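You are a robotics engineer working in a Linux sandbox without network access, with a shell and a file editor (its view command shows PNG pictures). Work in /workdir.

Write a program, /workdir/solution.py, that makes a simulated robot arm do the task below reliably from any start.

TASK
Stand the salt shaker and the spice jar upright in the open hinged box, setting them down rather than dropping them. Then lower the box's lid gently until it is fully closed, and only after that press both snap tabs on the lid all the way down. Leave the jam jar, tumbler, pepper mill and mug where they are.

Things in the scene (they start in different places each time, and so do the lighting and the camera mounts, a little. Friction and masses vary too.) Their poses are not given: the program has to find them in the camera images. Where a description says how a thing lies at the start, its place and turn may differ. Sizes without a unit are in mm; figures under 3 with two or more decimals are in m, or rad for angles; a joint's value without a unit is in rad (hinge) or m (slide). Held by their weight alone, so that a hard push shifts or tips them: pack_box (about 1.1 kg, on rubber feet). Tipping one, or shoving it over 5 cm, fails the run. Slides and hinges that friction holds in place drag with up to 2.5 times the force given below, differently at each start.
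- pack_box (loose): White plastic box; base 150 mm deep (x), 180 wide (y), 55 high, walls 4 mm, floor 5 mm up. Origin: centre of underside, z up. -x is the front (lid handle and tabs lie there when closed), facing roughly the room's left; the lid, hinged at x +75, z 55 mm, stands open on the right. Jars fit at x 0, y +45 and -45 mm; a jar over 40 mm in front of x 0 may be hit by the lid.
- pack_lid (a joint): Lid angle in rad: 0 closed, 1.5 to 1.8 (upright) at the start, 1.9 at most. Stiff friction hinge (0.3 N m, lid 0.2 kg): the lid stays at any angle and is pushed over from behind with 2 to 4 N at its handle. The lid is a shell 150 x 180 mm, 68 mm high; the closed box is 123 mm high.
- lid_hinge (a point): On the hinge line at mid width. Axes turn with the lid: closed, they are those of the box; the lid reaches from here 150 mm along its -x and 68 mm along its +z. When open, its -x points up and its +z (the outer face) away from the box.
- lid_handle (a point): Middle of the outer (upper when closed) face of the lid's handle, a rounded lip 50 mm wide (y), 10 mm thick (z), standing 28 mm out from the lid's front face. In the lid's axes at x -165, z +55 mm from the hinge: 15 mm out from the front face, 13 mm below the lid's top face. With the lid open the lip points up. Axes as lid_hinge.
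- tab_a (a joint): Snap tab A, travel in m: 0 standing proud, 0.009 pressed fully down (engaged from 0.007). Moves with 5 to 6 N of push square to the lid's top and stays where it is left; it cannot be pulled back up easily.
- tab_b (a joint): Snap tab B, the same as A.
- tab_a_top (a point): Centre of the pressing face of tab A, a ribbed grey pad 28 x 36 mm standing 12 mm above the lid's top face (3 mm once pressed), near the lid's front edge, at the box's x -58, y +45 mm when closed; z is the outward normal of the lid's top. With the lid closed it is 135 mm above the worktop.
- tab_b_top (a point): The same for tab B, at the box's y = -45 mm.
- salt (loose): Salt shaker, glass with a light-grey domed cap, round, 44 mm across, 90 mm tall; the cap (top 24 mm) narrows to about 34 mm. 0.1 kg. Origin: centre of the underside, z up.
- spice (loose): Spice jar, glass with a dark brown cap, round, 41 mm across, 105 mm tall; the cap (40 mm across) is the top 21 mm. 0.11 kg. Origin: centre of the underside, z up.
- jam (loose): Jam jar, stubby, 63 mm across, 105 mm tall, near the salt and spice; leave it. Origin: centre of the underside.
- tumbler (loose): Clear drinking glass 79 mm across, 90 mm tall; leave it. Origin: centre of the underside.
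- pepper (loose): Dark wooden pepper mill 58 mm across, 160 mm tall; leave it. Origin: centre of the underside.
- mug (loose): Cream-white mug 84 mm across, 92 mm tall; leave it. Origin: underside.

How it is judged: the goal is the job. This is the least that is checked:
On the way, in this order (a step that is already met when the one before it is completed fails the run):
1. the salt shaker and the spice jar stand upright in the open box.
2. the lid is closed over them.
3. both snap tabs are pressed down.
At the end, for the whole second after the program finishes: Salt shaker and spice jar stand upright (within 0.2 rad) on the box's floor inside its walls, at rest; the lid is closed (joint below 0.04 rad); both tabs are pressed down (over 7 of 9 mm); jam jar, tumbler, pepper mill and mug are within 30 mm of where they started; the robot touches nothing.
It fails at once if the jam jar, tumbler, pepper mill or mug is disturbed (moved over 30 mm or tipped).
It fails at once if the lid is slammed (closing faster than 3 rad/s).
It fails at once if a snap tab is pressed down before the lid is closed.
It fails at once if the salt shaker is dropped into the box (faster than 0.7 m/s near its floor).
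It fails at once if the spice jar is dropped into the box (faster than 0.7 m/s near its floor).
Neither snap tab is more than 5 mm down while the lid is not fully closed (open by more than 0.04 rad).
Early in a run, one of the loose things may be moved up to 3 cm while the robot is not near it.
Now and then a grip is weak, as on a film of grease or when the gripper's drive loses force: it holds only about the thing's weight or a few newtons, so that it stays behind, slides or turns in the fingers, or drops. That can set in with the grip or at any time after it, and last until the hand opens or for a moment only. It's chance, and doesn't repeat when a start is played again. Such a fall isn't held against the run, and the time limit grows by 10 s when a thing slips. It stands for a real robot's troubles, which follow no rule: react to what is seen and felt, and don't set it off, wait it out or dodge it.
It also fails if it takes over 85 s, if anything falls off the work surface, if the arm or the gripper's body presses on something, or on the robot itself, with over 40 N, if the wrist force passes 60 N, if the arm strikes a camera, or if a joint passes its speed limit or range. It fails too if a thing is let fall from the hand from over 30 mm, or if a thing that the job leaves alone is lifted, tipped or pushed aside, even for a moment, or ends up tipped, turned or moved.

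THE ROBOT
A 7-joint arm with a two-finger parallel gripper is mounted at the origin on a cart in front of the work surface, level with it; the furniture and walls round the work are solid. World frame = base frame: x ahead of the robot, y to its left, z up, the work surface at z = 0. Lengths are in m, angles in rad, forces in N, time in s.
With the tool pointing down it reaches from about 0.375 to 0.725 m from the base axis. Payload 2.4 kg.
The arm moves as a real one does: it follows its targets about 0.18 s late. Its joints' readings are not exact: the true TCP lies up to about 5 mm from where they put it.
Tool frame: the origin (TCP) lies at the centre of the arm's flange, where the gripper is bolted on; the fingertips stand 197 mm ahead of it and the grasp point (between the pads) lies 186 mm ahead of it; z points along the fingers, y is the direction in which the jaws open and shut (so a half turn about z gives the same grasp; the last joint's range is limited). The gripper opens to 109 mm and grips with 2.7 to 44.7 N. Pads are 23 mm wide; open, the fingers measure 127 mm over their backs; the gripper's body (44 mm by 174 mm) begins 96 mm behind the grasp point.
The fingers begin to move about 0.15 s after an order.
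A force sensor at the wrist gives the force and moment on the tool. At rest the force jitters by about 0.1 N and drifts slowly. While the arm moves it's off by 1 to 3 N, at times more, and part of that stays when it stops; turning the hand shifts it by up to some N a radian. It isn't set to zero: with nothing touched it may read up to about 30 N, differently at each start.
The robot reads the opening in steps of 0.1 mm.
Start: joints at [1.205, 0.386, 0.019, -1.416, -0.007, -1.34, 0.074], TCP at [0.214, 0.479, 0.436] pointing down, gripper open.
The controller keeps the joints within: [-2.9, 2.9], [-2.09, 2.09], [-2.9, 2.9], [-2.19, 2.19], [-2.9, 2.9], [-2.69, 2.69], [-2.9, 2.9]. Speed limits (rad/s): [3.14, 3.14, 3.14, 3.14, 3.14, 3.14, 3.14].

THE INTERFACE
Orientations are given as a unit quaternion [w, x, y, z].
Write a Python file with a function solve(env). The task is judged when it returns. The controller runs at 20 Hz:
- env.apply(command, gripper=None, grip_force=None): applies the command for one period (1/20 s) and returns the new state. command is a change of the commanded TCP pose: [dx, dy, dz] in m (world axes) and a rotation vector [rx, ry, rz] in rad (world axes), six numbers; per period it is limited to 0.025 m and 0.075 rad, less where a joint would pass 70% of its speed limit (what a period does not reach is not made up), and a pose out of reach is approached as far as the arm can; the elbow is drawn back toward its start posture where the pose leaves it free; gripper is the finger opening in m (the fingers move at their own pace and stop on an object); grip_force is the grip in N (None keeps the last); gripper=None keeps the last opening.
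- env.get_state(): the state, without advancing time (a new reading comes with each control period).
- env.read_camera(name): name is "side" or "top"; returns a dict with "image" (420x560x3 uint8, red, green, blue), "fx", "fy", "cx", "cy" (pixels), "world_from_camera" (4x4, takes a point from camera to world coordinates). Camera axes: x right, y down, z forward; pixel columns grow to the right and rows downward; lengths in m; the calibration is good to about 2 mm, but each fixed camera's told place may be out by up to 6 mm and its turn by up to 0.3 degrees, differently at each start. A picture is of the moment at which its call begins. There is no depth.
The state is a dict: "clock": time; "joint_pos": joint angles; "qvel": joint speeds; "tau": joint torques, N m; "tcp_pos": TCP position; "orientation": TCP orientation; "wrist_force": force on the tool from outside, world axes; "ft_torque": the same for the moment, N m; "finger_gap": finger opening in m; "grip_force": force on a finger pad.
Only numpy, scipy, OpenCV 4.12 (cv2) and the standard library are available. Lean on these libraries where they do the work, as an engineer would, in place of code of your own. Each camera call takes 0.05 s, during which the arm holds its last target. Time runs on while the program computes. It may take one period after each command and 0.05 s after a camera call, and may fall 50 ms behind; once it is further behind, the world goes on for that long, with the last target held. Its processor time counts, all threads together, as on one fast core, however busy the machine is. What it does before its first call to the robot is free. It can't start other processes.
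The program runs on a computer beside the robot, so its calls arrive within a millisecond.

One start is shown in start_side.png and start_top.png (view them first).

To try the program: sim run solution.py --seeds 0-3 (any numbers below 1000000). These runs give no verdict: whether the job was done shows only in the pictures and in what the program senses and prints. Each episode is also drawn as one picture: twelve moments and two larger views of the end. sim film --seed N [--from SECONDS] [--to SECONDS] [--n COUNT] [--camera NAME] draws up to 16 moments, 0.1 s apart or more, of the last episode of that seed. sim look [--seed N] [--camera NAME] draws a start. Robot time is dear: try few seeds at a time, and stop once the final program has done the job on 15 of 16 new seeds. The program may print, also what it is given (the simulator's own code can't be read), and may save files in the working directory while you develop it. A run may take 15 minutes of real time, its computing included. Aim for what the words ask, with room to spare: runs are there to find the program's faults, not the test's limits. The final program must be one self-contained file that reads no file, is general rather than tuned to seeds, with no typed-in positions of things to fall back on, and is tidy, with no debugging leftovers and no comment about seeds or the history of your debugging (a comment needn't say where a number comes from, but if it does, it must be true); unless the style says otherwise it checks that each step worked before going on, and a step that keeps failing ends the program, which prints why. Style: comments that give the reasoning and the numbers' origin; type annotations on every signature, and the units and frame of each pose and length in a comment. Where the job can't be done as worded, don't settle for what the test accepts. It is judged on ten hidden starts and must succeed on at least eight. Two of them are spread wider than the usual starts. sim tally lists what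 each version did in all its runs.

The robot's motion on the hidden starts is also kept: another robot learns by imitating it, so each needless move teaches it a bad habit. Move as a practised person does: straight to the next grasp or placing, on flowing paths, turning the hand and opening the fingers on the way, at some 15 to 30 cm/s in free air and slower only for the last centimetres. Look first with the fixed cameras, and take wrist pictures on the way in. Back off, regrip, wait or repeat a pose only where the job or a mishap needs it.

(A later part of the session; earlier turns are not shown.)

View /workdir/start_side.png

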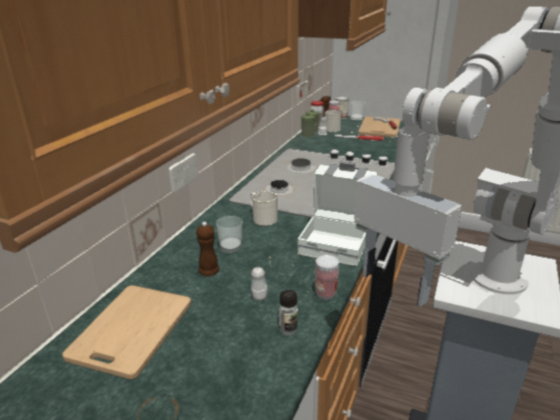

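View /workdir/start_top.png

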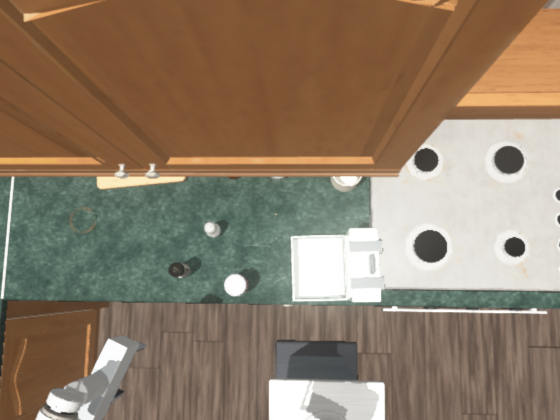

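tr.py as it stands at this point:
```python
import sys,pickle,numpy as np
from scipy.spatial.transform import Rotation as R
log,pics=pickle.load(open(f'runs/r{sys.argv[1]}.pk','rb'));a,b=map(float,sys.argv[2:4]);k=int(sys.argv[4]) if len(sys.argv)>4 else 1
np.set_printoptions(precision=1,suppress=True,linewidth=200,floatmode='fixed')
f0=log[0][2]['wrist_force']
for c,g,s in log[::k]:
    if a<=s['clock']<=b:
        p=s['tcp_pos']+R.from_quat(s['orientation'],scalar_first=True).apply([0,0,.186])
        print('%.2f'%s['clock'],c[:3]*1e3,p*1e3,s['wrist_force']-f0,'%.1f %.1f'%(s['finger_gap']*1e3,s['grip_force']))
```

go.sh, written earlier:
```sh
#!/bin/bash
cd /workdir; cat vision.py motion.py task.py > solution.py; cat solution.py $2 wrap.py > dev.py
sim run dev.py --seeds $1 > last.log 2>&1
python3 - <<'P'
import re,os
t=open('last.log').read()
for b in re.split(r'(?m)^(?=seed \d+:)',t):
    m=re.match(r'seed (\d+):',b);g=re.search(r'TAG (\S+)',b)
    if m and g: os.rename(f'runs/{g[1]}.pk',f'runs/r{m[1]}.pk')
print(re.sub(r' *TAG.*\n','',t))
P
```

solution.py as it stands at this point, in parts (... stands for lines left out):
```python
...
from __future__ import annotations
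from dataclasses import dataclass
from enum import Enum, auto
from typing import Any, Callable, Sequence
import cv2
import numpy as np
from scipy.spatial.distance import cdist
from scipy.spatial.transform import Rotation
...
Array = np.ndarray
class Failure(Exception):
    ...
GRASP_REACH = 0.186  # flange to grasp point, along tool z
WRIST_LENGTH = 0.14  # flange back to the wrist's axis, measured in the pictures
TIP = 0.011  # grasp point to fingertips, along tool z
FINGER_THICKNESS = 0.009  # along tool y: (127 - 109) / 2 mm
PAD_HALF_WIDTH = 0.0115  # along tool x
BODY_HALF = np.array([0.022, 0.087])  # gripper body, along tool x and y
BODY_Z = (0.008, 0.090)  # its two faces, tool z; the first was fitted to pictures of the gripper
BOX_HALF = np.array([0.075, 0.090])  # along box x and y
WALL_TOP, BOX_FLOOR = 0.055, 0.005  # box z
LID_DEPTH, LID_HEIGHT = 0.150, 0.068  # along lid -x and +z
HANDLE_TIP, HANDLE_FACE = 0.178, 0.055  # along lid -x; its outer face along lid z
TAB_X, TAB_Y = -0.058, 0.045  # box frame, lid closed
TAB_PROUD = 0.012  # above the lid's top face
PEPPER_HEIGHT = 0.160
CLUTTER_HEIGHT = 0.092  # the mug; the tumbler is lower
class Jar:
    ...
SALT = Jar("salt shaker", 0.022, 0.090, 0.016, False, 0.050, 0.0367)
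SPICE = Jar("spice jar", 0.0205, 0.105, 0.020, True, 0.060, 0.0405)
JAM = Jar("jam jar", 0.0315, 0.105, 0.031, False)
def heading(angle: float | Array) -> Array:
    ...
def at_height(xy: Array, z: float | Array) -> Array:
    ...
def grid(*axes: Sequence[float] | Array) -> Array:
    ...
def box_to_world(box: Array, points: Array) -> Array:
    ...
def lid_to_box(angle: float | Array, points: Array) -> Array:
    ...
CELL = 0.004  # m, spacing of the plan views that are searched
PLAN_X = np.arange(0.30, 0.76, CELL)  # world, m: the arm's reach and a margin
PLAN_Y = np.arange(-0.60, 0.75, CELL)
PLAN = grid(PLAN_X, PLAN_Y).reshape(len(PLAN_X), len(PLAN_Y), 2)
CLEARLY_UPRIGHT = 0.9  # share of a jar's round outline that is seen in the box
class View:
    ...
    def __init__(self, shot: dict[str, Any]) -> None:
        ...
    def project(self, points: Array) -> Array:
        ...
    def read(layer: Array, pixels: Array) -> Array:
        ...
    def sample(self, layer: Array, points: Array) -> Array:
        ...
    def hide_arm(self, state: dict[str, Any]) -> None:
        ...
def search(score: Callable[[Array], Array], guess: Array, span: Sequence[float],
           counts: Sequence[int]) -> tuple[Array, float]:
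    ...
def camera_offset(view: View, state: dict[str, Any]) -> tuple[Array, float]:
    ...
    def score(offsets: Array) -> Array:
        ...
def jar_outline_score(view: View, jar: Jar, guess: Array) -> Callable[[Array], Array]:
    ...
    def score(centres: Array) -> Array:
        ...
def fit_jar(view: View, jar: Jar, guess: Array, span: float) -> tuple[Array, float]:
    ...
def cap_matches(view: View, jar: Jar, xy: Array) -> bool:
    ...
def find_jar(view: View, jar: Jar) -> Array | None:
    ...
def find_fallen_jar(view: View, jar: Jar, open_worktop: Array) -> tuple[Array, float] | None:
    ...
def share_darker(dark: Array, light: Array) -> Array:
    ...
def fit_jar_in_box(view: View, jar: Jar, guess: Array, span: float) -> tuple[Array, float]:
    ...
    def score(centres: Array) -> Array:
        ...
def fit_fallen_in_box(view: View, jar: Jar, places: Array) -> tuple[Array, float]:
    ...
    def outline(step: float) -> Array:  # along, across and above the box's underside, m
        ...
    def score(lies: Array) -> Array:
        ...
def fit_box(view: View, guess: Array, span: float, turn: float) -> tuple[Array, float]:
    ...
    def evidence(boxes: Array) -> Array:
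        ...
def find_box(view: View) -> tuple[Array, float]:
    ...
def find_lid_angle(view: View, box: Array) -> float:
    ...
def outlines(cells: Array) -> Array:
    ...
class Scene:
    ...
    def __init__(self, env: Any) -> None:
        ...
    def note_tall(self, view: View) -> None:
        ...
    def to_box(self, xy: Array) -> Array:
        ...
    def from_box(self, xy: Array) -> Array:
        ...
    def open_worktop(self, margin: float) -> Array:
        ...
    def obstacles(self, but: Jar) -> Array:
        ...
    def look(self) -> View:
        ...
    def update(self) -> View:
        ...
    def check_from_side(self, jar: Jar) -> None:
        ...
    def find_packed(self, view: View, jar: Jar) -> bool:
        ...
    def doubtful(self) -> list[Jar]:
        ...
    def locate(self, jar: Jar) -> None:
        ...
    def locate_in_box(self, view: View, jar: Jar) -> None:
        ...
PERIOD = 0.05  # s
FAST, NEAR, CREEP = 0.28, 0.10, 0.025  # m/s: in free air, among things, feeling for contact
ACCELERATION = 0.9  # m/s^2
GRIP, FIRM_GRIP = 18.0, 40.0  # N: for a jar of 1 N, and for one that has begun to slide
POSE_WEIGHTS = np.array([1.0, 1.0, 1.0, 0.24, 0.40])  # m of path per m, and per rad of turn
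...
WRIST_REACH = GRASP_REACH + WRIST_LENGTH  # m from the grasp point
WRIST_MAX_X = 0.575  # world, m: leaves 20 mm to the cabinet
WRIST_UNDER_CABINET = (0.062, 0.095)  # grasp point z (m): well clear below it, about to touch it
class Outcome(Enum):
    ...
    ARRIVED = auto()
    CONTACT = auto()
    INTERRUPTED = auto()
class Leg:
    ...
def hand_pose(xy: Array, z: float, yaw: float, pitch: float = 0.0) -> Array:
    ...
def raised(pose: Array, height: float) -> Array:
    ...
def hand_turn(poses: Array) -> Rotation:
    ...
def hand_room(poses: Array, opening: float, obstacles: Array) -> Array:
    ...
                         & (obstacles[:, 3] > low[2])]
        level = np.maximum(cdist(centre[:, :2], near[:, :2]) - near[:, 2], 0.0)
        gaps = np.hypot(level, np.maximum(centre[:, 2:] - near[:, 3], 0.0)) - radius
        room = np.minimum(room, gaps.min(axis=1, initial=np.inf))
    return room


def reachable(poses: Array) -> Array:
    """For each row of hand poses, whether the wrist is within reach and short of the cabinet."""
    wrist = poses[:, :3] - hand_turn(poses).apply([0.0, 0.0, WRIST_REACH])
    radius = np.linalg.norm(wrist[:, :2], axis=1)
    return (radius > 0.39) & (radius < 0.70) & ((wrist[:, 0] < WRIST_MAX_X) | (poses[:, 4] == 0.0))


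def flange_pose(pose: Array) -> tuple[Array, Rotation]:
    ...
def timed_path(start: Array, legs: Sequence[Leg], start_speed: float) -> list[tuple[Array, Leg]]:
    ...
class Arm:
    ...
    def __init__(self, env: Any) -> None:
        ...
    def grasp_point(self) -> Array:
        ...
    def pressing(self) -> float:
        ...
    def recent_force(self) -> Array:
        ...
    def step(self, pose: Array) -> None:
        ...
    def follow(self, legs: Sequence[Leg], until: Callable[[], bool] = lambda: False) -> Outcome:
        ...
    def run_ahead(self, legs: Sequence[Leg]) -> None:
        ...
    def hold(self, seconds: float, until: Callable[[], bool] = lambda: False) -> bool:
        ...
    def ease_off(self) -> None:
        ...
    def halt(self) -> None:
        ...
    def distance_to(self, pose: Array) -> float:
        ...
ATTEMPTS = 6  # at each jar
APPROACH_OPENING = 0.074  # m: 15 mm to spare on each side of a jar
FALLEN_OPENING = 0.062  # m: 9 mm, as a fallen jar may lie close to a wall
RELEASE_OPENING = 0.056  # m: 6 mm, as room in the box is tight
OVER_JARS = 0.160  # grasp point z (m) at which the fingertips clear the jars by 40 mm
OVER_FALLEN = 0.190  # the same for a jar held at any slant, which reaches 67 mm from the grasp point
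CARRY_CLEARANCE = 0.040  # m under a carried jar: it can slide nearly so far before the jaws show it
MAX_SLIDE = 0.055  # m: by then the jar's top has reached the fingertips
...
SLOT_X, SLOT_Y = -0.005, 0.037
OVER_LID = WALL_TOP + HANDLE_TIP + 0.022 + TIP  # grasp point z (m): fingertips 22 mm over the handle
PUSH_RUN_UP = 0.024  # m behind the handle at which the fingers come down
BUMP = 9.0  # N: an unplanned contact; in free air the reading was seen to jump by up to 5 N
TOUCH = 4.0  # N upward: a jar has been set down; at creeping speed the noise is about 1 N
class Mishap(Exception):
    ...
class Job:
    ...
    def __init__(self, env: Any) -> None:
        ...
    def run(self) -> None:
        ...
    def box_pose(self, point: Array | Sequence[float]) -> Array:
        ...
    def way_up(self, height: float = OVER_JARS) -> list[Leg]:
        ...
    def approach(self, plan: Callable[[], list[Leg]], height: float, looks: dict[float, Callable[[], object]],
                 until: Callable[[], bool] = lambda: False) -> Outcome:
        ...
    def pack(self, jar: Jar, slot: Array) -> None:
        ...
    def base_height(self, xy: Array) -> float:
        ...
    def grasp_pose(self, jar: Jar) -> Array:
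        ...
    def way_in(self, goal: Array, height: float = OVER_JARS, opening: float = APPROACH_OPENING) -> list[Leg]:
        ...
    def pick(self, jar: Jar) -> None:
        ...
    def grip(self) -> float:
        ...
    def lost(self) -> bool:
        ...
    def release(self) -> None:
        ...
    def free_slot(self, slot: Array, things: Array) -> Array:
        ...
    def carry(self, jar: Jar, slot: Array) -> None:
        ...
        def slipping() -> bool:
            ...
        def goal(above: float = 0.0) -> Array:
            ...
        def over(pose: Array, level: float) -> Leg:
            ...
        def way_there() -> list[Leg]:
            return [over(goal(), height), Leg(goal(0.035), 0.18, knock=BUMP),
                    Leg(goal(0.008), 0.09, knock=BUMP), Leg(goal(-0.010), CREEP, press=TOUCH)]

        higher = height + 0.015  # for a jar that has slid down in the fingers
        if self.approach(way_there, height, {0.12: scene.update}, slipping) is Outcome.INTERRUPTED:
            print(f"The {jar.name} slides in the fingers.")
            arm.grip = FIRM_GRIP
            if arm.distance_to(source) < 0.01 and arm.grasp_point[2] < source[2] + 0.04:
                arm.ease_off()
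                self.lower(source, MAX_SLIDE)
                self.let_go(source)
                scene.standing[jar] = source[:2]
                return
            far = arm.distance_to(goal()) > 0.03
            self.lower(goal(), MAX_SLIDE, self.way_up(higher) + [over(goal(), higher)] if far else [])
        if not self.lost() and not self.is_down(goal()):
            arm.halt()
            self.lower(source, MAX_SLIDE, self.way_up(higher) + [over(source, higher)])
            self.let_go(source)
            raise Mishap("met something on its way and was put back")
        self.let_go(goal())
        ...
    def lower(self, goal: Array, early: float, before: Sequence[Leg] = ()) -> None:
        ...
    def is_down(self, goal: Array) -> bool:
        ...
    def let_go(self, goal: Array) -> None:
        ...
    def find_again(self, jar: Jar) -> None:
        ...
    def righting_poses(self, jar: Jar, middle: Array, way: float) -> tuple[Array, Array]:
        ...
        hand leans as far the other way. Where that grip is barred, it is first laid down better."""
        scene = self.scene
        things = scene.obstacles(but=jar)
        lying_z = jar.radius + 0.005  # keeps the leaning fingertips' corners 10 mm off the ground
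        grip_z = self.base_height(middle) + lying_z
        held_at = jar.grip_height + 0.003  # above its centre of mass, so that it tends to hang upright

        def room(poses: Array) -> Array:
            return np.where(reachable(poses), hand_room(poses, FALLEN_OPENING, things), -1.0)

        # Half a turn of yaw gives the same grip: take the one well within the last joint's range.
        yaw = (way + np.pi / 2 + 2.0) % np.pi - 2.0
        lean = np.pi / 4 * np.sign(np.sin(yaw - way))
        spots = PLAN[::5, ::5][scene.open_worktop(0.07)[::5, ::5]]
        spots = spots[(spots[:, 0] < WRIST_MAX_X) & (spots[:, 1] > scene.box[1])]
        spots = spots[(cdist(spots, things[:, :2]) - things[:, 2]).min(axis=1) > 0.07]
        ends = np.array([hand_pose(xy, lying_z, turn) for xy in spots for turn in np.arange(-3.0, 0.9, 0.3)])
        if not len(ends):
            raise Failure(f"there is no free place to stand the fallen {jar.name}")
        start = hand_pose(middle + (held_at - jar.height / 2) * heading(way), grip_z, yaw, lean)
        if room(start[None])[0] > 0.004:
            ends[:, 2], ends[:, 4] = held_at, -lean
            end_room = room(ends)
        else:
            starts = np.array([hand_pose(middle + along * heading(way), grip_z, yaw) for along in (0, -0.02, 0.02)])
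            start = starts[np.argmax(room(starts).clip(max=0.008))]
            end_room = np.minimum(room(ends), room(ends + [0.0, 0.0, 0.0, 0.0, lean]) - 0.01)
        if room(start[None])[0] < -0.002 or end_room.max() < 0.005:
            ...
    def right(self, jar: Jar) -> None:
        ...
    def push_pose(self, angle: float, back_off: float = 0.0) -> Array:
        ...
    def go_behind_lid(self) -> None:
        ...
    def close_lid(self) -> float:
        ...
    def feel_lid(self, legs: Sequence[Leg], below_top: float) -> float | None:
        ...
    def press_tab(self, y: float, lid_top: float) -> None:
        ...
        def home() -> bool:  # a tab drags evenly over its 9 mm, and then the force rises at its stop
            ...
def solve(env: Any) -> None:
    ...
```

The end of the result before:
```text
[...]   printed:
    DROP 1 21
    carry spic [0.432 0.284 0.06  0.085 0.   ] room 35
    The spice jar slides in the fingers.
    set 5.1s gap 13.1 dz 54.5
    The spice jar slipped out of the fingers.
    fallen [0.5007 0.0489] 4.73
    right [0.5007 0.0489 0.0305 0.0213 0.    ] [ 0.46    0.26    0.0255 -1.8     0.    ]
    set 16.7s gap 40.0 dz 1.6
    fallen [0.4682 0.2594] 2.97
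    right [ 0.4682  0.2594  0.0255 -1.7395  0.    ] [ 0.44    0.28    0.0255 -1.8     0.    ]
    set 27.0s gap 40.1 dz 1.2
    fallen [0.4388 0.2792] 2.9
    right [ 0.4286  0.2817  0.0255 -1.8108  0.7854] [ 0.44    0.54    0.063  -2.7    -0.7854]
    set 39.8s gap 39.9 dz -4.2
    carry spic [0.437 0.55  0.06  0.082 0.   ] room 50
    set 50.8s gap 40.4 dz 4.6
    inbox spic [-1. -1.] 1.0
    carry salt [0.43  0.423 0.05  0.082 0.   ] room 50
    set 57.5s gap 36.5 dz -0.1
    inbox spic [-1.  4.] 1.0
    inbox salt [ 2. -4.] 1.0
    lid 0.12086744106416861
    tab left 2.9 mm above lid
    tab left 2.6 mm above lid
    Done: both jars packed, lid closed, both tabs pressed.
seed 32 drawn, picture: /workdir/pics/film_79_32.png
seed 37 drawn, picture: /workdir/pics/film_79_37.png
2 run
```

```bash
cd /workdir && python3 tr.py 32 15.8 20.2 1
```

View /workdir/pics/film_79_32.png

```text
15.88 [ 0.1  1.7 -6.9] [500.3 371.3 155.9] [-0.6  0.6  0.9] 74.0 0.0
15.93 [ 0.1  1.2 -4.7] [500.2 376.1 150.4] [ 0.5 -0.2  0.9] 74.0 0.0
15.97 [ 0.0  0.0 -4.6] [500.5 379.4 144.9] [0.9 0.3 0.3] 74.0 0.0
16.02 [ 0.0  0.0 -5.0] [500.8 382.0 139.8] [ 0.6  0.1 -0.6] 74.0 0.0
16.07 [ 0.0  0.0 -5.0] [501.6 384.2 135.3] [ 0.0 -0.7 -0.1] 74.0 0.0
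16.12 [ 0.0  0.0 -5.0] [501.9 385.9 130.3] [ 0.1 -0.8  0.2] 74.0 0.0
16.18 [ 0.0  0.0 -5.0] [501.5 386.5 125.0] [ 1.0 -0.1 -0.5] 74.0 0.0
16.23 [ 0.0  0.0 -5.0] [501.3 386.7 119.7] [ 0.7  0.0 -0.1] 74.0 0.0
16.27 [ 0.0  0.0 -5.0] [501.1 386.5 114.5] [ 1.0 -1.1  0.5] 74.0 0.0
16.32 [ 0.0  0.0 -5.0] [500.9 386.2 109.3] [ 0.6 -0.4  0.3] 74.0 0.0
16.38 [ 0.0  0.0 -5.0] [500.5 385.8 104.2] [ 0.5 -1.3 -0.3] 74.0 0.0
16.43 [ 0.0  0.0 -5.0] [500.5 385.8  99.1] [ 0.5 -0.4  0.9] 74.0 0.0
16.48 [ 0.0  0.0 -5.0] [500.6 385.9  94.0] [ 1.0 -0.1  1.0] 74.0 0.0
16.52 [ 0.0  0.0 -5.0] [500.6 385.9  88.9] [ 0.5  0.1 -0.1] 74.0 0.0
16.57 [ 0.0  0.0 -5.0] [500.7 386.0  83.9] [ 0.8 -0.7  0.0] 74.0 0.0
16.62 [ 0.0  0.0 -3.8] [500.7 386.0  78.8] [0.8 0.1 0.3] 74.0 0.0
16.68 [ 0.0  0.0 -1.5] [500.7 386.0  73.9] [ 0.8 -0.5 -0.6] 74.0 0.0
16.73 [ 0.0  0.0 -0.2] [500.6 386.0  69.6] [-0.4 -0.3 -0.1] 74.0 0.0
16.77 [0.0 0.0 0.0] [500.5 385.9  66.3] [ 0.5 -0.4 -0.3] 74.0 0.0
16.82 [0.0 0.0 0.0] [500.5 385.9  64.2] [ 0.5  0.4 -0.3] 74.0 0.0
16.88 [0.0 0.0 0.0] [500.6 386.0  63.0] [ 0.4  0.1 -0.6] 74.0 0.0
16.93 [0.0 0.0 0.0] [500.7 386.1  62.3] [ 0.7 -0.1 -0.0] 74.0 0.0
17.02 [0.0 0.0 0.0] [500.8 386.2  61.7] [ 0.8 -0.2  0.1] 74.0 0.0
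17.07 [0.0 0.0 0.0] [500.8 386.2  61.6] [1.1 0.1 0.1] 70.8 0.0
17.12 [0.0 0.0 0.0] [500.8 386.2  61.5] [0.9 0.0 0.2] 64.9 0.0
17.18 [0.0 0.0 0.0] [500.7 386.2  61.4] [ 0.9 -0.1  0.0] 58.1 0.0
17.23 [0.0 0.0 0.0] [500.7 386.2  61.4] [ 0.7  0.0 -0.1] 50.9 0.0
17.27 [0.0 0.0 0.0] [500.7 386.2  61.4] [ 0.8 -0.1 -0.1] 43.6 0.0
17.32 [0.0 0.0 0.0] [500.7 386.2  61.3] [ 0.6 -0.2  0.5] 40.5 18.0
17.38 [0.0 0.0 1.1] [500.7 386.2  61.4] [ 0.7 -0.1 -0.1] 40.5 18.0
17.43 [0.0 0.0 3.4] [500.7 386.2  61.3] [ 1.0 -0.1 -0.0] 40.5 18.0
17.48 [0.0 0.0 5.6] [500.6 386.2  61.3] [ 0.8 -0.0  0.0] 40.5 18.0
17.52 [0.0 0.0 7.9] [500.3 386.0  61.4] [ 1.5  0.2 -1.5] 40.6 5.8
17.57 [ 0.0  0.0 10.1] [499.3 385.1  63.4] [ 0.2 -0.2 -1.4] 40.6 4.5
17.62 [ 0.0  0.0 11.0] [499.1 384.3  68.4] [ 0.6 -0.9 -0.7] 40.6 4.3
17.68 [  0.0   0.0 -24.5] [499.3 384.0  76.0] [-0.1 -0.9 -0.1] 40.6 4.3
17.73 [ 0.0  0.0 -7.2] [500.8 384.9  82.1] [ 0.2 -0.3  2.2] 40.6 4.3
17.77 [ 0.0  0.0 -2.0] [501.8 386.2  81.8] [0.6 0.4 0.4] 40.6 4.3
17.82 [ 0.0  0.0 -2.0] [501.9 386.6  79.5] [0.5 0.1 0.8] 40.6 4.3
17.88 [ 0.0  0.0 -2.0] [501.7 387.0  75.7] [-0.3 -0.1  0.1] 40.6 4.3
17.93 [ 0.0  0.0 -2.0] [501.4 387.1  72.0] [ 0.8 -0.8 -0.2] 40.6 4.3
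17.98 [ 0.0  0.0 -2.0] [501.6 387.4  68.7] [ 0.5 -0.1 -0.3] 40.6 4.3
18.02 [ 0.0  0.0 -2.0] [501.6 387.4  65.8] [ 0.9 -0.4  0.2] 40.6 4.3
18.07 [ 0.0  0.0 -2.0] [501.6 387.2  63.2] [ 0.5 -0.4  0.2] 40.6 4.3
18.12 [ 0.0  0.0 -2.0] [501.6 387.1  60.7] [0.9 0.4 0.1] 40.6 4.3
18.18 [ 0.0  0.0 -2.0] [501.5 386.9  58.4] [1.1 0.5 0.5] 40.6 4.3
18.23 [ 0.0  0.0 -1.2] [501.5 386.6  56.2] [0.6 0.5 0.7] 40.6 4.3
18.27 [ 0.0  0.0 -0.2] [501.6 386.2  54.1] [ 0.9 -0.0  0.1] 40.6 4.3
18.32 [0.0 0.0 0.0] [501.6 385.8  52.3] [ 0.6 -0.5  0.2] 40.6 4.3
18.38 [0.0 0.0 0.0] [501.7 385.3  51.1] [ 0.6 -0.0 -0.0] 40.6 4.3
18.43 [0.0 0.0 0.0] [501.7 384.9  50.3] [ 1.1 -0.0 -0.0] 40.6 4.3
18.48 [0.0 0.0 2.3] [501.7 384.5  49.9] [ 0.8 -0.0  0.2] 40.6 4.3
18.57 [0.0 0.0 0.0] [501.5 384.7  49.8] [ 0.8 -0.4  0.2] 40.6 4.3
18.62 [0.0 0.0 0.0] [501.0 385.0  49.8] [ 1.0  0.2 -0.1] 43.9 0.0
18.68 [0.0 0.0 0.0] [500.5 385.1  49.8] [ 0.9  0.0 -0.3] 49.8 0.0
18.73 [0.0 0.0 0.0] [499.9 385.1  49.8] [ 0.8 -0.0  0.3] 53.9 0.0
18.82 [0.0 0.0 0.0] [499.2 385.2  49.8] [ 0.6 -0.2  0.2] 55.8 0.0
18.88 [0.0 0.0 0.0] [499.2 385.3  49.8] [ 1.1 -0.1  0.3] 52.8 0.0
18.93 [0.0 0.0 0.0] [499.1 385.4  49.8] [ 0.9 -0.2  0.2] 46.9 0.0
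18.98 [0.0 0.0 0.0] [499.7 385.9  49.8] [0.4 0.1 0.2] 40.5 18.5
19.02 [0.0 0.0 1.1] [499.8 385.9  49.8] [ 1.1  0.1 -0.5] 40.4 18.0
19.07 [0.0 0.0 3.4] [499.7 385.9  49.9] [ 0.8  0.0 -1.4] 40.4 18.0
19.12 [0.0 0.0 5.6] [499.6 385.9  50.3] [ 0.9  0.3 -1.9] 40.4 18.0
19.18 [0.0 0.0 7.9] [499.5 385.7  52.1] [ 1.1  0.0 -2.2] 40.4 18.0
19.23 [ 0.0  0.0 10.1] [499.5 385.5  55.7] [ 0.9  0.7 -1.8] 40.4 18.0
19.27 [ 0.0  0.0 11.0] [499.5 385.3  61.2] [-0.1  0.2 -2.3] 40.4 18.0
19.32 [ 0.0  0.0 11.0] [499.8 385.3  68.7] [ 0.4  0.3 -2.1] 40.4 18.0
19.38 [ 0.0  0.0 11.0] [500.1 385.5  77.6] [ 0.4  0.4 -0.8] 40.4 18.0
19.43 [ 0.0  0.0 11.0] [500.3 385.7  87.3] [ 1.2  0.8 -0.9] 40.4 18.0
19.48 [ 0.0  0.0 11.0] [500.3 385.9  97.6] [ 0.3  0.8 -0.6] 40.4 18.0
19.52 [ 0.0  0.0 11.0] [500.4 386.1 108.2] [ 1.0 -0.2 -0.9] 40.4 18.0
19.57 [ 0.0  0.0 11.0] [500.4 386.2 119.0] [ 1.2  0.6 -0.7] 40.4 18.0
19.62 [ 0.0 -0.3 11.1] [500.4 386.3 129.8] [ 1.3 -0.6 -0.9] 40.4 18.0
19.68 [ 0.4 -2.6 10.8] [500.3 386.4 140.8] [ 0.2 -0.0 -1.1] 40.4 18.0
19.73 [ 0.7 -5.0  8.1] [500.3 386.3 151.7] [ 1.0 -0.5 -1.8] 40.4 18.0
19.77 [ 1.0 -7.4  5.6] [500.2 386.2 162.3] [-0.9 -0.1 -1.0] 40.4 18.0
19.82 [  1.4 -10.3   3.2] [500.0 385.6 171.9] [-0.8  0.5  0.2] 40.4 18.0
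19.88 [  1.8 -13.0   0.7] [500.0 381.6 180.0] [ 0.0  0.6 -1.1] 40.4 18.0
19.93 [  1.9 -13.9   0.0] [501.2 374.6 186.5] [-0.9  0.5  0.9] 40.4 18.0
19.98 [  1.9 -13.9   0.0] [503.6 365.8 191.2] [2.1 1.4 0.4] 40.4 18.0
20.02 [  1.9 -13.9   0.0] [505.3 353.7 193.9] [-0.1 -0.3 -0.6] 40.4 18.0
20.07 [  1.9 -13.9   0.0] [507.4 340.7 195.4] [ 0.4 -0.2 -0.9] 40.4 18.0
20.12 [  1.9 -13.9   0.0] [509.5 327.4 196.3] [ 1.0 -0.2 -0.9] 40.4 18.0
20.18 [  1.9 -13.9   0.0] [511.5 313.8 196.8] [ 0.2 -1.2 -0.7] 40.4 18.0
```

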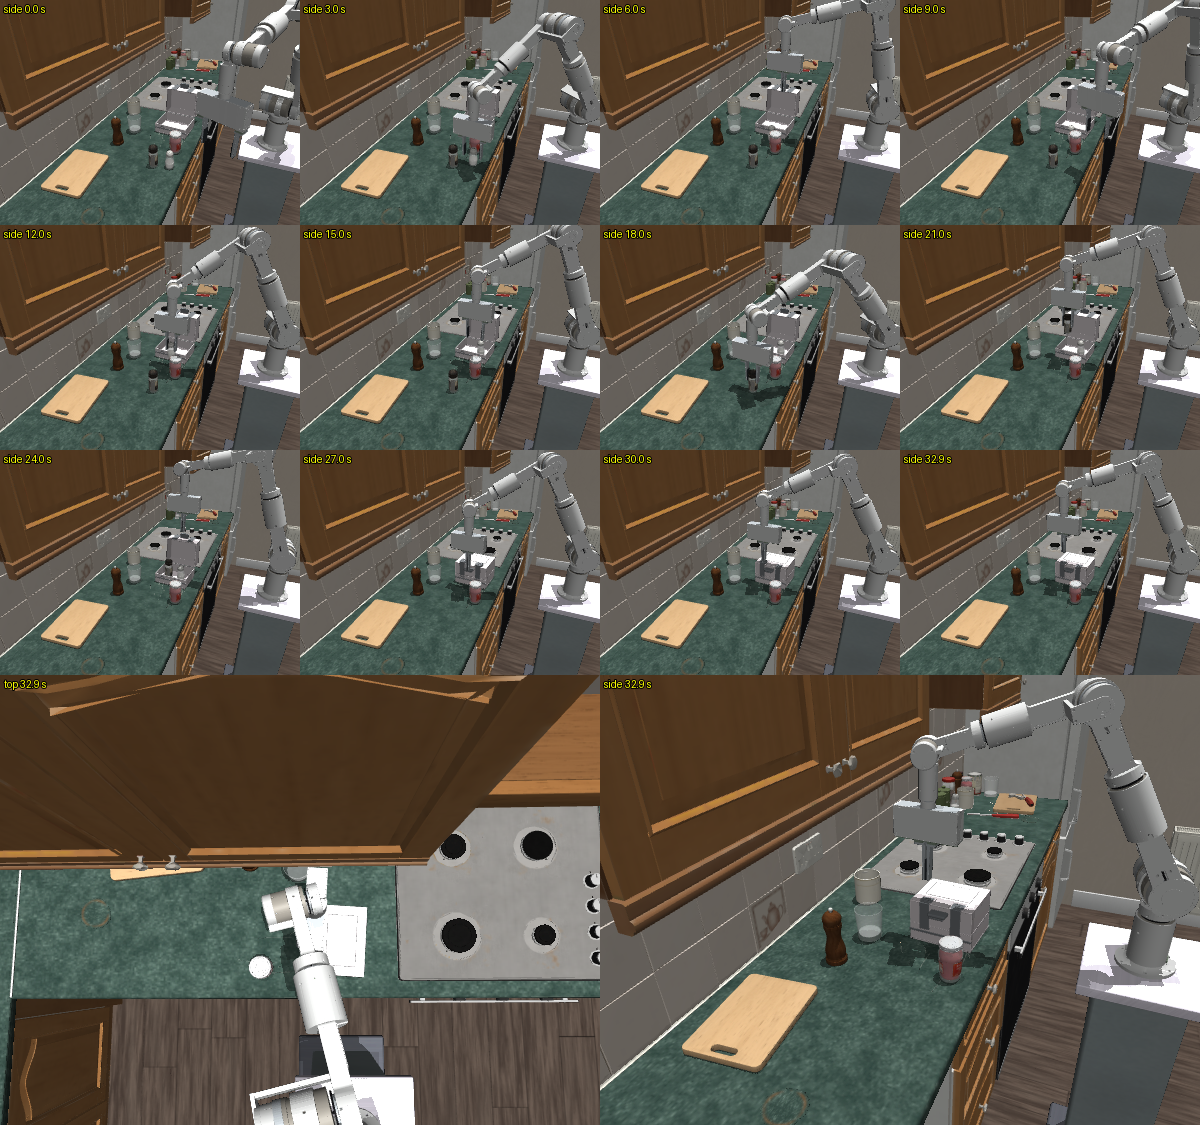

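```bash
cd /workdir && cp solution.py old/pre_final.py && python3 - <<'E'
s=open('solution.py').read()
def rep(a,b):
    global s
    assert s.count(a)==1,a
    s=s.replace(a,b)
rep('''                self.let_go(source)
                scene.standing[jar] = source[:2]
''','''                self.let_go(source)
                arm.follow([Leg(source, NEAR, knock=BUMP)])  # the slide has left the hand too high or low
                scene.standing[jar] = source[:2]
''')
rep('''def reachable(poses: Array) -> Array:
    """For each row of hand poses, whether the wrist is within reach and short of the cabinet."""
''','''def reachable(poses: Array, spare: float) -> Array:
    """For each row of hand poses, whether the wrist is in reach and short of the cabinet by spare (m)."""
''')
rep('''    return (radius > 0.39) & (radius < 0.70) & ((wrist[:, 0] < WRIST_MAX_X) | (poses[:, 4] == 0.0))
''','''    clear = (wrist[:, 0] < WRIST_MAX_X - spare) | (poses[:, 4] == 0.0)
    return (radius > 0.39 + spare) & (radius < 0.70 - spare) & clear
''')
rep('''        def room(poses: Array) -> Array:
            return np.where(reachable(poses), hand_room(poses, FALLEN_OPENING, things), -1.0)
''','''        def room(poses: Array, spare: float = 0.0) -> Array:
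            return np.where(reachable(poses, spare), hand_room(poses, FALLEN_OPENING, things), -1.0)
''')
rep('''            end_room = np.minimum(room(ends), room(ends + [0.0, 0.0, 0.0, 0.0, lean]) - 0.01)
''','''            # The leaning grip must be possible there even if the jar rolls a little when let go.
            end_room = np.minimum(room(ends), room(ends + [0.0, 0.0, 0.0, 0.0, lean], 0.03) - 0.01)
''')
open('solution.py','w').write(s)
E
grep -n "reachable(" solution.py
cat > weak.py <<'E'
# test only: the first grip's drive is weak until the hand opens
_s1 = solve
def solve(env):
    class D:
        n=0;weak=False;t=0
        def get_state(s): return env.get_state()
        def read_camera(s,n): return env.read_camera(n)
        def apply(s,c,gripper=None,grip_force=None):
            if s.weak and gripper and gripper>0: s.weak=False
            if s.weak: s.t+=1
            st=env.apply(c,gripper,2.7 if s.weak and s.t>2 else grip_force)
            if st['grip_force']>10 and .02<st['finger_gap']<.039 and s.n==0: s.n=1;s.weak=True
            return st
    _s1(D())
E
./go.sh 37 "dbg.py par.py drop.py"; ./go.sh 33 "dbg.py weak.py"
```

```text
596:def reachable(poses: Array, spare: float) -> Array:
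1023:            return np.where(reachable(poses, spare), hand_room(poses, FALLEN_OPENING, things), -1.0)
seed 37: ran (58.13 s, 0.38 s of it while the program computed)
  peaks (forces smoothed over 0.04 s; joint_speed as a share of its limit): {'wrist_N': 29.09, 'joint_speed': 0.39}
  printed:
    DROP 1 21
    carry spic [0.432 0.284 0.06  0.085 0.   ] room 35
    The spice jar slides in the fingers.
    set 5.2s gap 13.1 dz 54.5
    The spice jar slipped out of the fingers.
    fallen [0.4831 0.0449] 4.89
    right [0.4831 0.0449 0.0305 0.1784 0.    ] [ 0.46    0.22    0.0255 -2.1     0.    ]
    set 17.0s gap 40.4 dz 1.7
    fallen [0.4691 0.2218] 2.58
    right [ 0.4602  0.2274  0.0255  1.0124 -0.7854] [0.5    0.5    0.063  0.3    0.7854]
    set 30.3s gap 40.0 dz -4.0
    carry spic [0.5   0.51  0.06  0.085 0.   ] room 50
    set 40.7s gap 40.5 dz 0.1
    inbox spic [-2. -4.] 1.0
    carry salt [0.429 0.423 0.05  0.085 0.   ] room 50
    set 47.4s gap 36.8 dz -0.1
    inbox spic [-1.  2.] 1.0
    inbox salt [ 2. -5.] 1.0
    lid 0.1208940423496091
    tab left 2.8 mm above lid
    tab left 2.6 mm above lid
    Done: both jars packed, lid closed, both tabs pressed.
seed 37 drawn, picture: /workdir/pics/film_80_37.png
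1 run

seed 33: ran (25.81 s, 0.26 s of it while the program computed)
  peaks (forces smoothed over 0.04 s; joint_speed as a share of its limit): {'wrist_N': 23.31, 'joint_speed': 0.23}
  printed:
    moved 1.66 {'salt': [3.0, 8.0]}
    carry salt [ 0.582  0.358  0.05  -0.1    0.   ] room 35
    The salt shaker slides in the fingers.
    set 4.2s gap 37.5 dz 1.1
    carry salt [ 0.582  0.358  0.05  -0.1    0.   ] room 35
    set 7.9s gap 36.9 dz -0.2
    inbox salt [1. 5.] 0.98
    carry spic [ 0.477  0.399  0.06  -0.092  0.   ] room 50
    set 15.1s gap 40.5 dz -0.2
    inbox salt [0. 3.] 1.0
    inbox spic [-4.  1.] 1.0
    lid 0.1206912085891648
    tab left 2.9 mm above lid
    tab left 2.7 mm above lid
    Done: both jars packed, lid closed, both tabs pressed.
seed 33 drawn, picture: /workdir/pics/film_81_33.png
1 run
```

```bash
cd /workdir && md5sum solution.py && sim run solution.py --seeds 100-107
```

```text
bb9c2bd4103e2050a97be45d61a0894a  solution.py
seed 100: ran (23.8 s, 0.1 s of it while the program computed)
  peaks (forces smoothed over 0.04 s; joint_speed as a share of its limit): {'wrist_N': 24.36, 'joint_speed': 0.27}
  printed:
    Done: both jars packed, lid closed, both tabs pressed.
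seed 101: ran (24.1 s, 0.35 s of it while the program computed)
  peaks (forces smoothed over 0.04 s; joint_speed as a share of its limit): {'wrist_N': 19.8, 'joint_speed': 0.25}
  printed:
    Done: both jars packed, lid closed, both tabs pressed.
seed 102: ran (26.07 s, 0.17 s of it while the program computed)
  peaks (forces smoothed over 0.04 s; joint_speed as a share of its limit): {'wrist_N': 28.97, 'joint_speed': 0.39}
  printed:
    The salt shaker slides in the fingers.
    Done: both jars packed, lid closed, both tabs pressed.
seed 103: ran (24.06 s, 0.26 s of it while the program computed)
  peaks (forces smoothed over 0.04 s; joint_speed as a share of its limit): {'wrist_N': 22.24, 'joint_speed': 0.34}
  printed:
    Done: both jars packed, lid closed, both tabs pressed.
seed 104: ran (24.01 s, 0.06 s of it while the program computed)
  peaks (forces smoothed over 0.04 s; joint_speed as a share of its limit): {'wrist_N': 27.35, 'joint_speed': 0.24}
  printed:
    Done: both jars packed, lid closed, both tabs pressed.
seed 105: ran (22.22 s, 0.27 s of it while the program computed)
  peaks (forces smoothed over 0.04 s; joint_speed as a share of its limit): {'wrist_N': 19.39, 'joint_speed': 0.31}
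  printed:
    Done: both jars packed, lid closed, both tabs pressed.
seed 106: ran (24.12 s, 0.23 s of it while the program computed)
  peaks (forces smoothed over 0.04 s; joint_speed as a share of its limit): {'wrist_N': 24.25, 'joint_speed': 0.26}
  printed:
    Done: both jars packed, lid closed, both tabs pressed.
seed 107: ran (23.5 s, 0.05 s of it while the program computed)
  peaks (forces smoothed over 0.04 s; joint_speed as a share of its limit): {'wrist_N': 24.17, 'joint_speed': 0.34}
  printed:
    Done: both jars packed, lid closed, both tabs pressed.
seed 100 drawn, picture: /workdir/pics/film_89_100.png
seed 101 drawn, picture: /workdir/pics/film_89_101.png
seed 102 drawn, picture: /workdir/pics/film_89_102.png
seed 103 drawn, picture: /workdir/pics/film_89_103.png
seed 104 drawn, picture: /workdir/pics/film_89_104.png
seed 105 drawn, picture: /workdir/pics/film_89_105.png
seed 106 drawn, picture: /workdir/pics/film_89_106.png
seed 107 drawn, picture: /workdir/pics/film_89_107.png
8 run
```

```bash
cd /workdir && sim run solution.py --seeds 108-115
```

View /workdir/pics/film_89_102.png

```text
seed 108: ran (23.77 s, 0.22 s of it while the program computed)
  peaks (forces smoothed over 0.04 s; joint_speed as a share of its limit): {'wrist_N': 28.08, 'joint_speed': 0.29}
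  printed:
    Done: both jars packed, lid closed, both tabs pressed.
seed 109: ran (23.14 s, 0.09 s of it while the program computed)
  peaks (forces smoothed over 0.04 s; joint_speed as a share of its limit): {'wrist_N': 23.03, 'joint_speed': 0.28}
  printed:
    Done: both jars packed, lid closed, both tabs pressed.
seed 110: ran (24.97 s, 0.33 s of it while the program computed)
  peaks (forces smoothed over 0.04 s; joint_speed as a share of its limit): {'wrist_N': 23.0, 'joint_speed': 0.27}
  printed:
    Done: both jars packed, lid closed, both tabs pressed.
seed 111: ran (23.46 s, 0.11 s of it while the program computed)
  peaks (forces smoothed over 0.04 s; joint_speed as a share of its limit): {'wrist_N': 20.88, 'joint_speed': 0.27}
  printed:
    Done: both jars packed, lid closed, both tabs pressed.
seed 112: ran (24.05 s, 0.15 s of it while the program computed)
  peaks (forces smoothed over 0.04 s; joint_speed as a share of its limit): {'wrist_N': 21.78, 'joint_speed': 0.33}
  printed:
    Done: both jars packed, lid closed, both tabs pressed.
seed 113: ran (24.02 s, 0.27 s of it while the program computed)
  peaks (forces smoothed over 0.04 s; joint_speed as a share of its limit): {'wrist_N': 25.19, 'joint_speed': 0.37}
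  printed:
    Done: both jars packed, lid closed, both tabs pressed.
seed 114: ran (24.88 s, 0.28 s of it while the program computed)
  peaks (forces smoothed over 0.04 s; joint_speed as a share of its limit): {'wrist_N': 28.13, 'joint_speed': 0.34}
  printed:
    Done: both jars packed, lid closed, both tabs pressed.
seed 115: ran (24.89 s, 0.19 s of it while the program computed)
  peaks (forces smoothed over 0.04 s; joint_speed as a share of its limit): {'wrist_N': 20.71, 'joint_speed': 0.25}
  printed:
    Done: both jars packed, lid closed, both tabs pressed.
seed 108 drawn, picture: /workdir/pics/film_97_108.png
seed 109 drawn, picture: /workdir/pics/film_97_109.png
seed 110 drawn, picture: /workdir/pics/film_97_110.png
seed 111 drawn, picture: /workdir/pics/film_97_111.png
seed 112 drawn, picture: /workdir/pics/film_97_112.png
seed 113 drawn, picture: /workdir/pics/film_97_113.png
seed 114 drawn, picture: /workdir/pics/film_97_114.png
seed 115 drawn, picture: /workdir/pics/film_97_115.png
8 run
```

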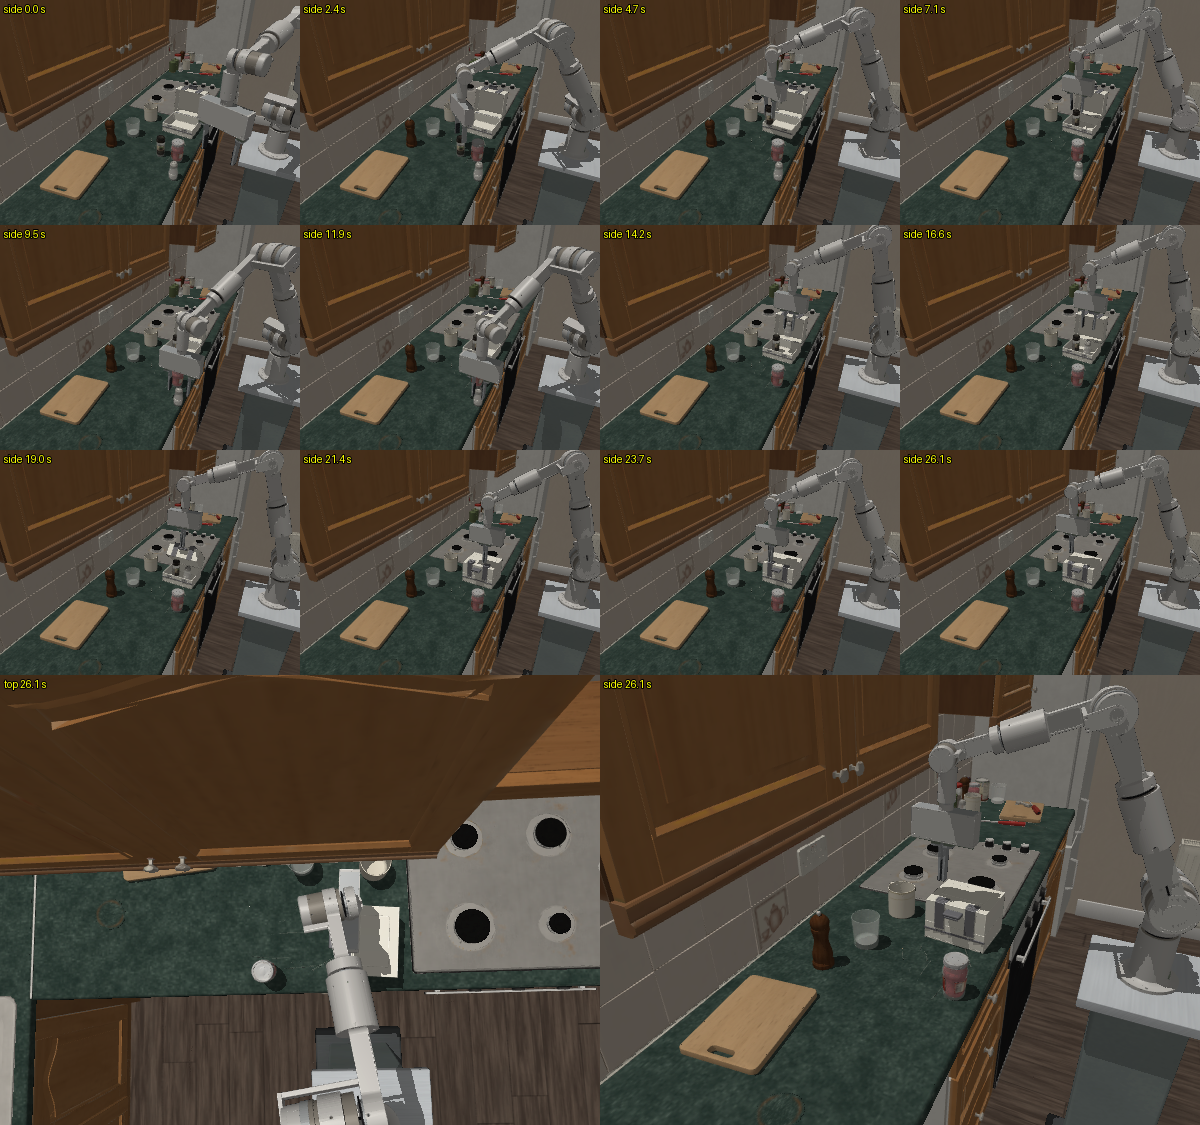

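```bash
cd /workdir && sim tally | tail -30; python3 - <<'E'
import cv2,numpy as np,glob
for k,seeds in enumerate((range(100,108),range(108,116))):
    t=[]
    for s in seeds:
        im=cv2.imread(sorted(glob.glob(f'pics/film_*_{s}.png'))[-1])
        f=lambda i:im[225*(i//4):225*(i//4)+225,300*(i%4):300*(i%4)+300][70:190,95:225]
        e=im[675:,600:][140:380,190:450]
        r=np.hstack([cv2.resize(x,(293,270),interpolation=cv2.INTER_CUBIC) for x in (f(0),f(7),e)])
        cv2.putText(r,str(s),(5,20),0,.7,(0,255,255),2); t.append(r)
    cv2.imwrite(f'sheet{k}.png',np.vstack([np.hstack(t[i:i+2]) for i in range(0,8,2)]))
E
```

View /workdir/sheet0.png

View /workdir/sheet1.png

```text
versions 1-5: 29 runs
version 6, dev.py: 6 runs, on seeds 0-1,3,6,20-21; peak wrist force 31 N, highest fall 0 mm, largest shift of a thing to be left alone 13 mm
version 7, dev.py: 12 runs, on seeds 3-5,7-14,20; peak wrist force 7 N, highest fall 0 mm, largest shift of a thing to be left alone 1 mm
version 8, dev.py: 3 runs, on seeds 1,3,20; peak wrist force 31 N, highest fall 0 mm, largest shift of a thing to be left alone 1 mm
version 9, dev.py: 8 runs, on seeds 30-37; peak wrist force 34 N, highest fall 956 mm, largest shift of a thing to be left alone 1 mm
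version 10, dev.py: 5 runs, on seeds 32-33,35-37; peak wrist force 31 N, highest fall 80 mm, largest shift of a thing to be left alone 1 mm
version 11, dev.py: 2 runs, on seeds 34,37; peak wrist force 28 N, highest fall 46 mm, largest shift of a thing to be left alone 0 mm
version 12, dev.py: 6 runs, on seeds 40-45; peak wrist force 62 N, highest fall 70 mm, largest shift of a thing to be left alone 1 mm
version 13, dev.py: 6 runs, on seeds 17,23,40,42,44-45; peak wrist force 30 N, highest fall 0 mm, largest shift of a thing to be left alone 1 mm
version 14, dev.py: 2 runs, on seeds 32,37; peak wrist force 30 N, highest fall 71 mm, largest shift of a thing to be left alone 0 mm
version 15, dev.py: 1 runs, on seeds 37; peak wrist force 29 N, highest fall 25 mm, largest shift of a thing to be left alone 0 mm
version 16, dev.py: 1 runs, on seeds 33; peak wrist force 23 N, highest fall 0 mm, largest shift of a thing to be left alone 1 mm
version 17, solution.py as it stands: 16 runs, on seeds 100-115; peak wrist force 29 N, highest fall 0 mm, largest shift of a thing to be left alone 1 mm
```

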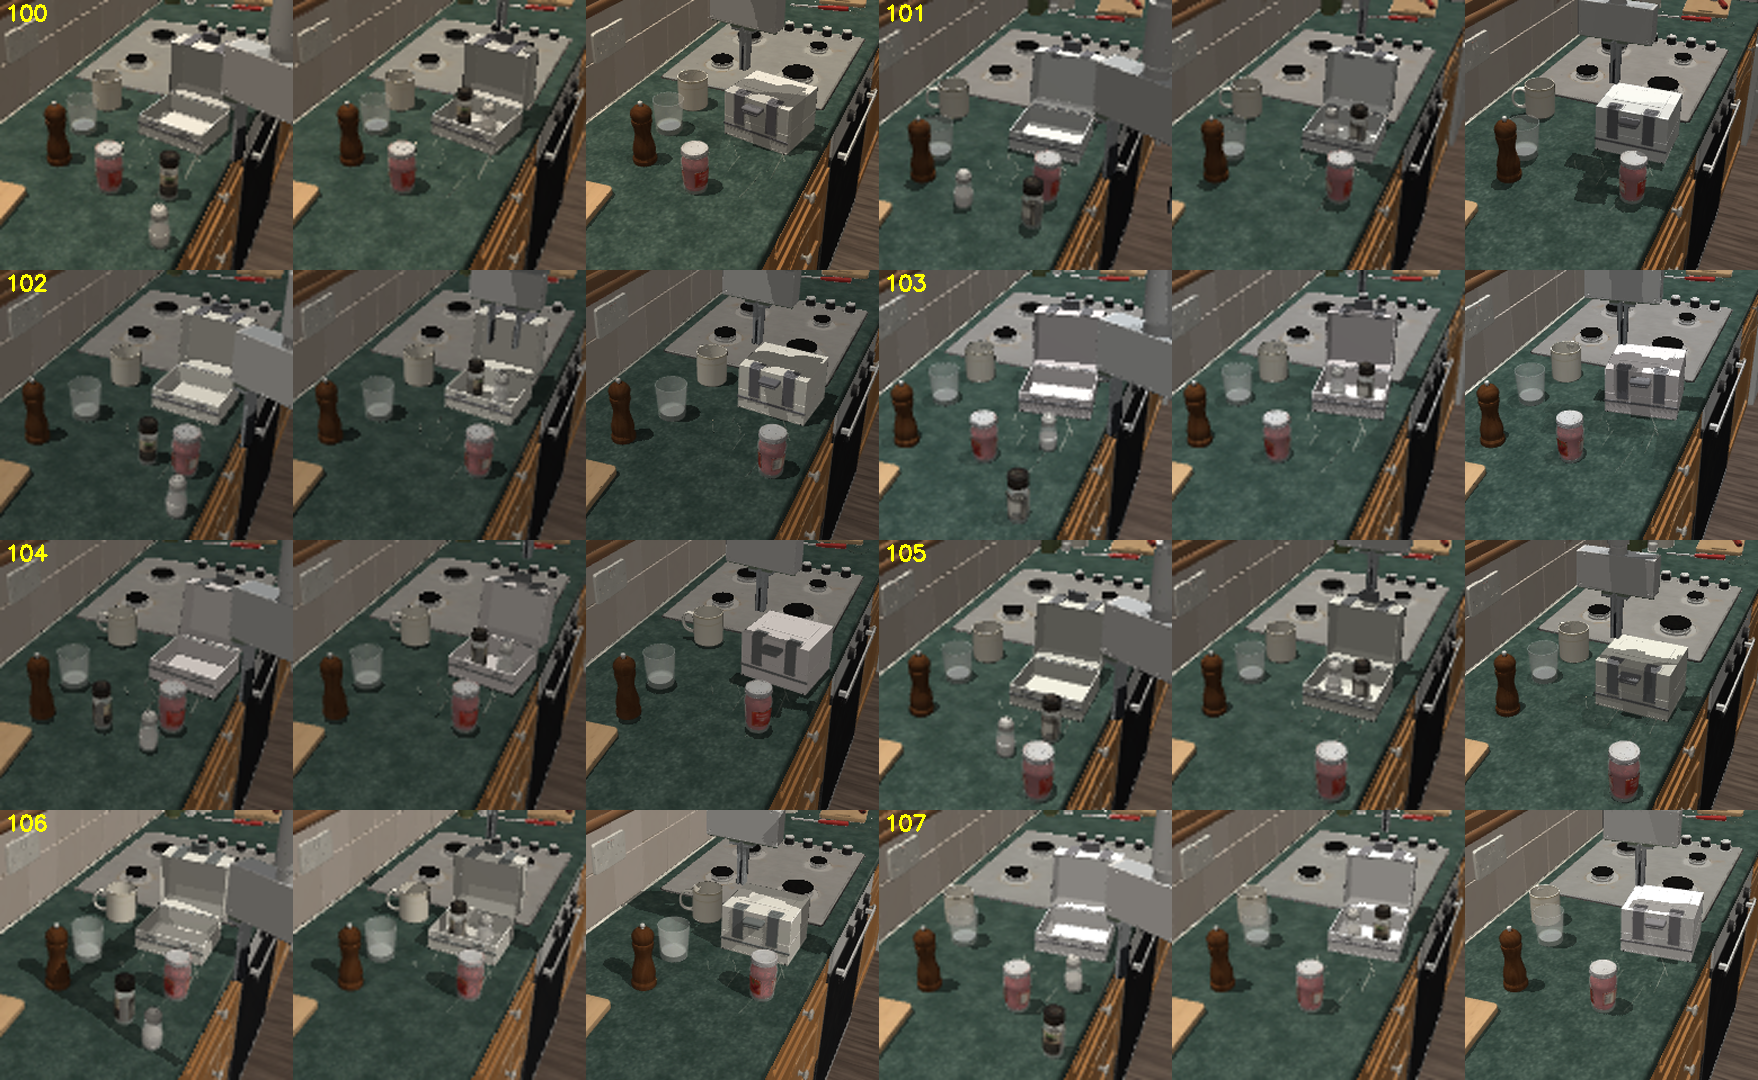

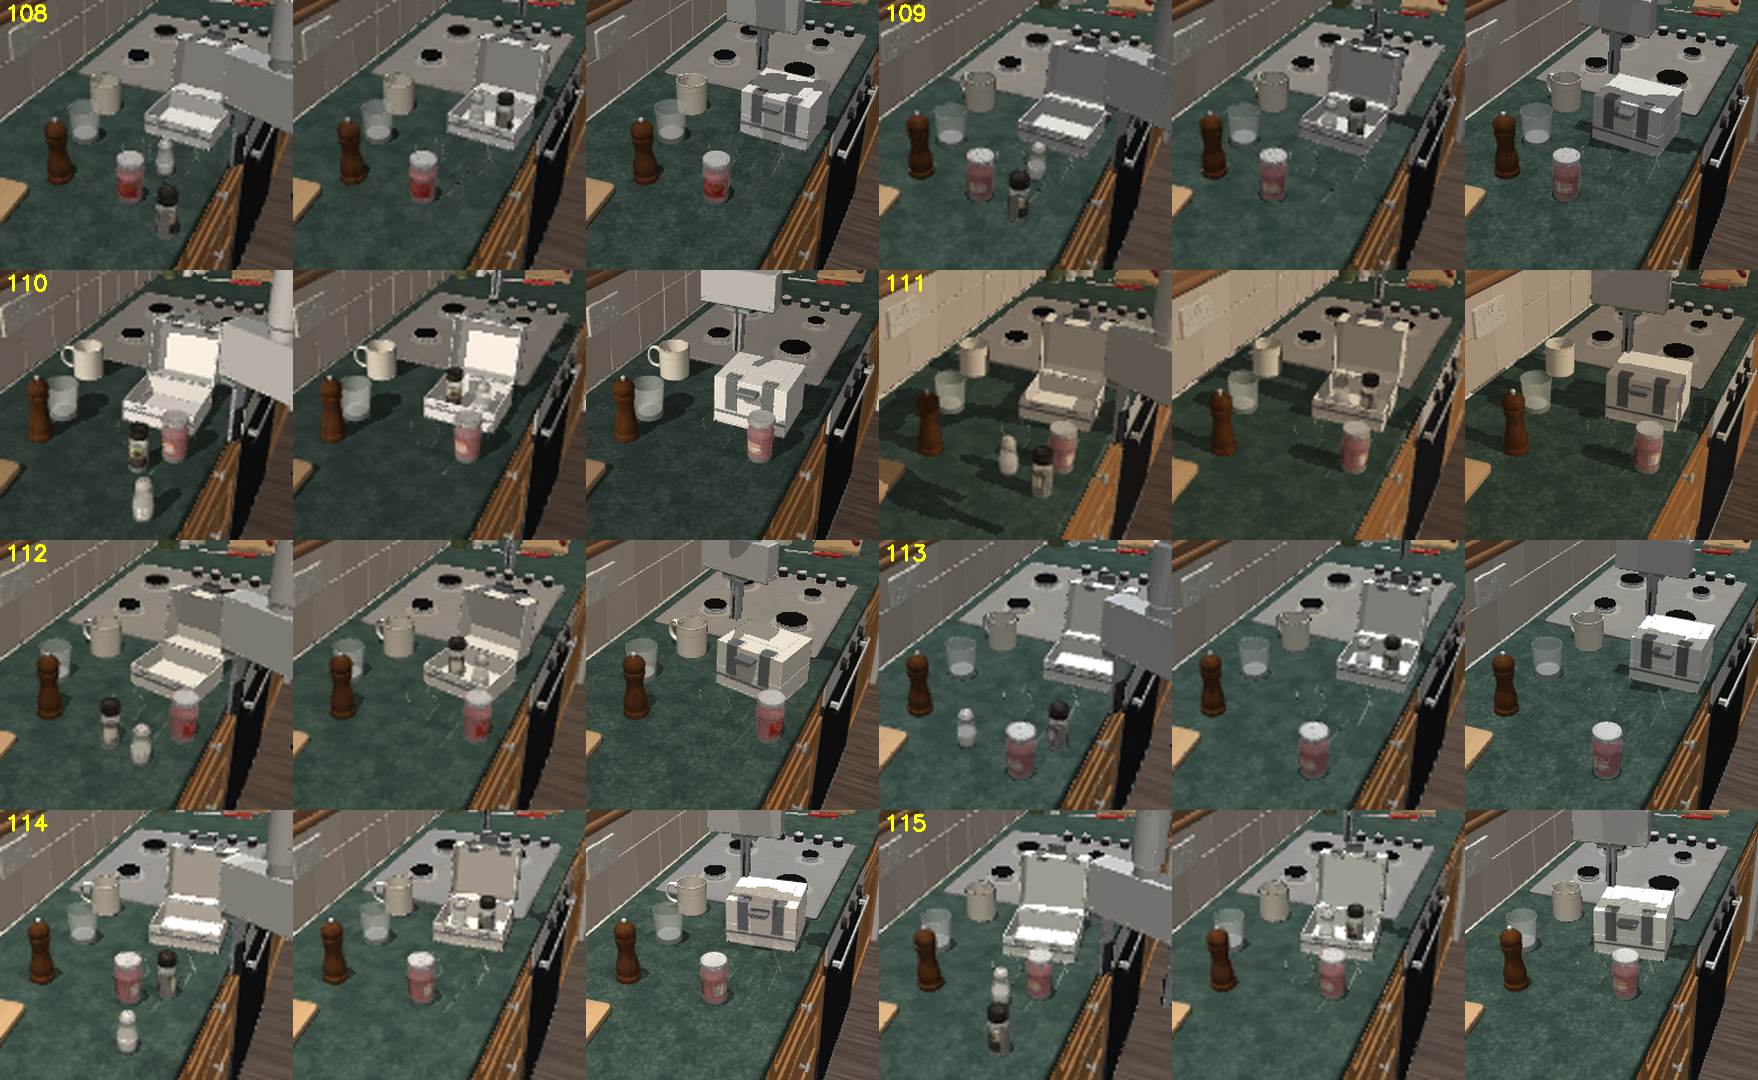

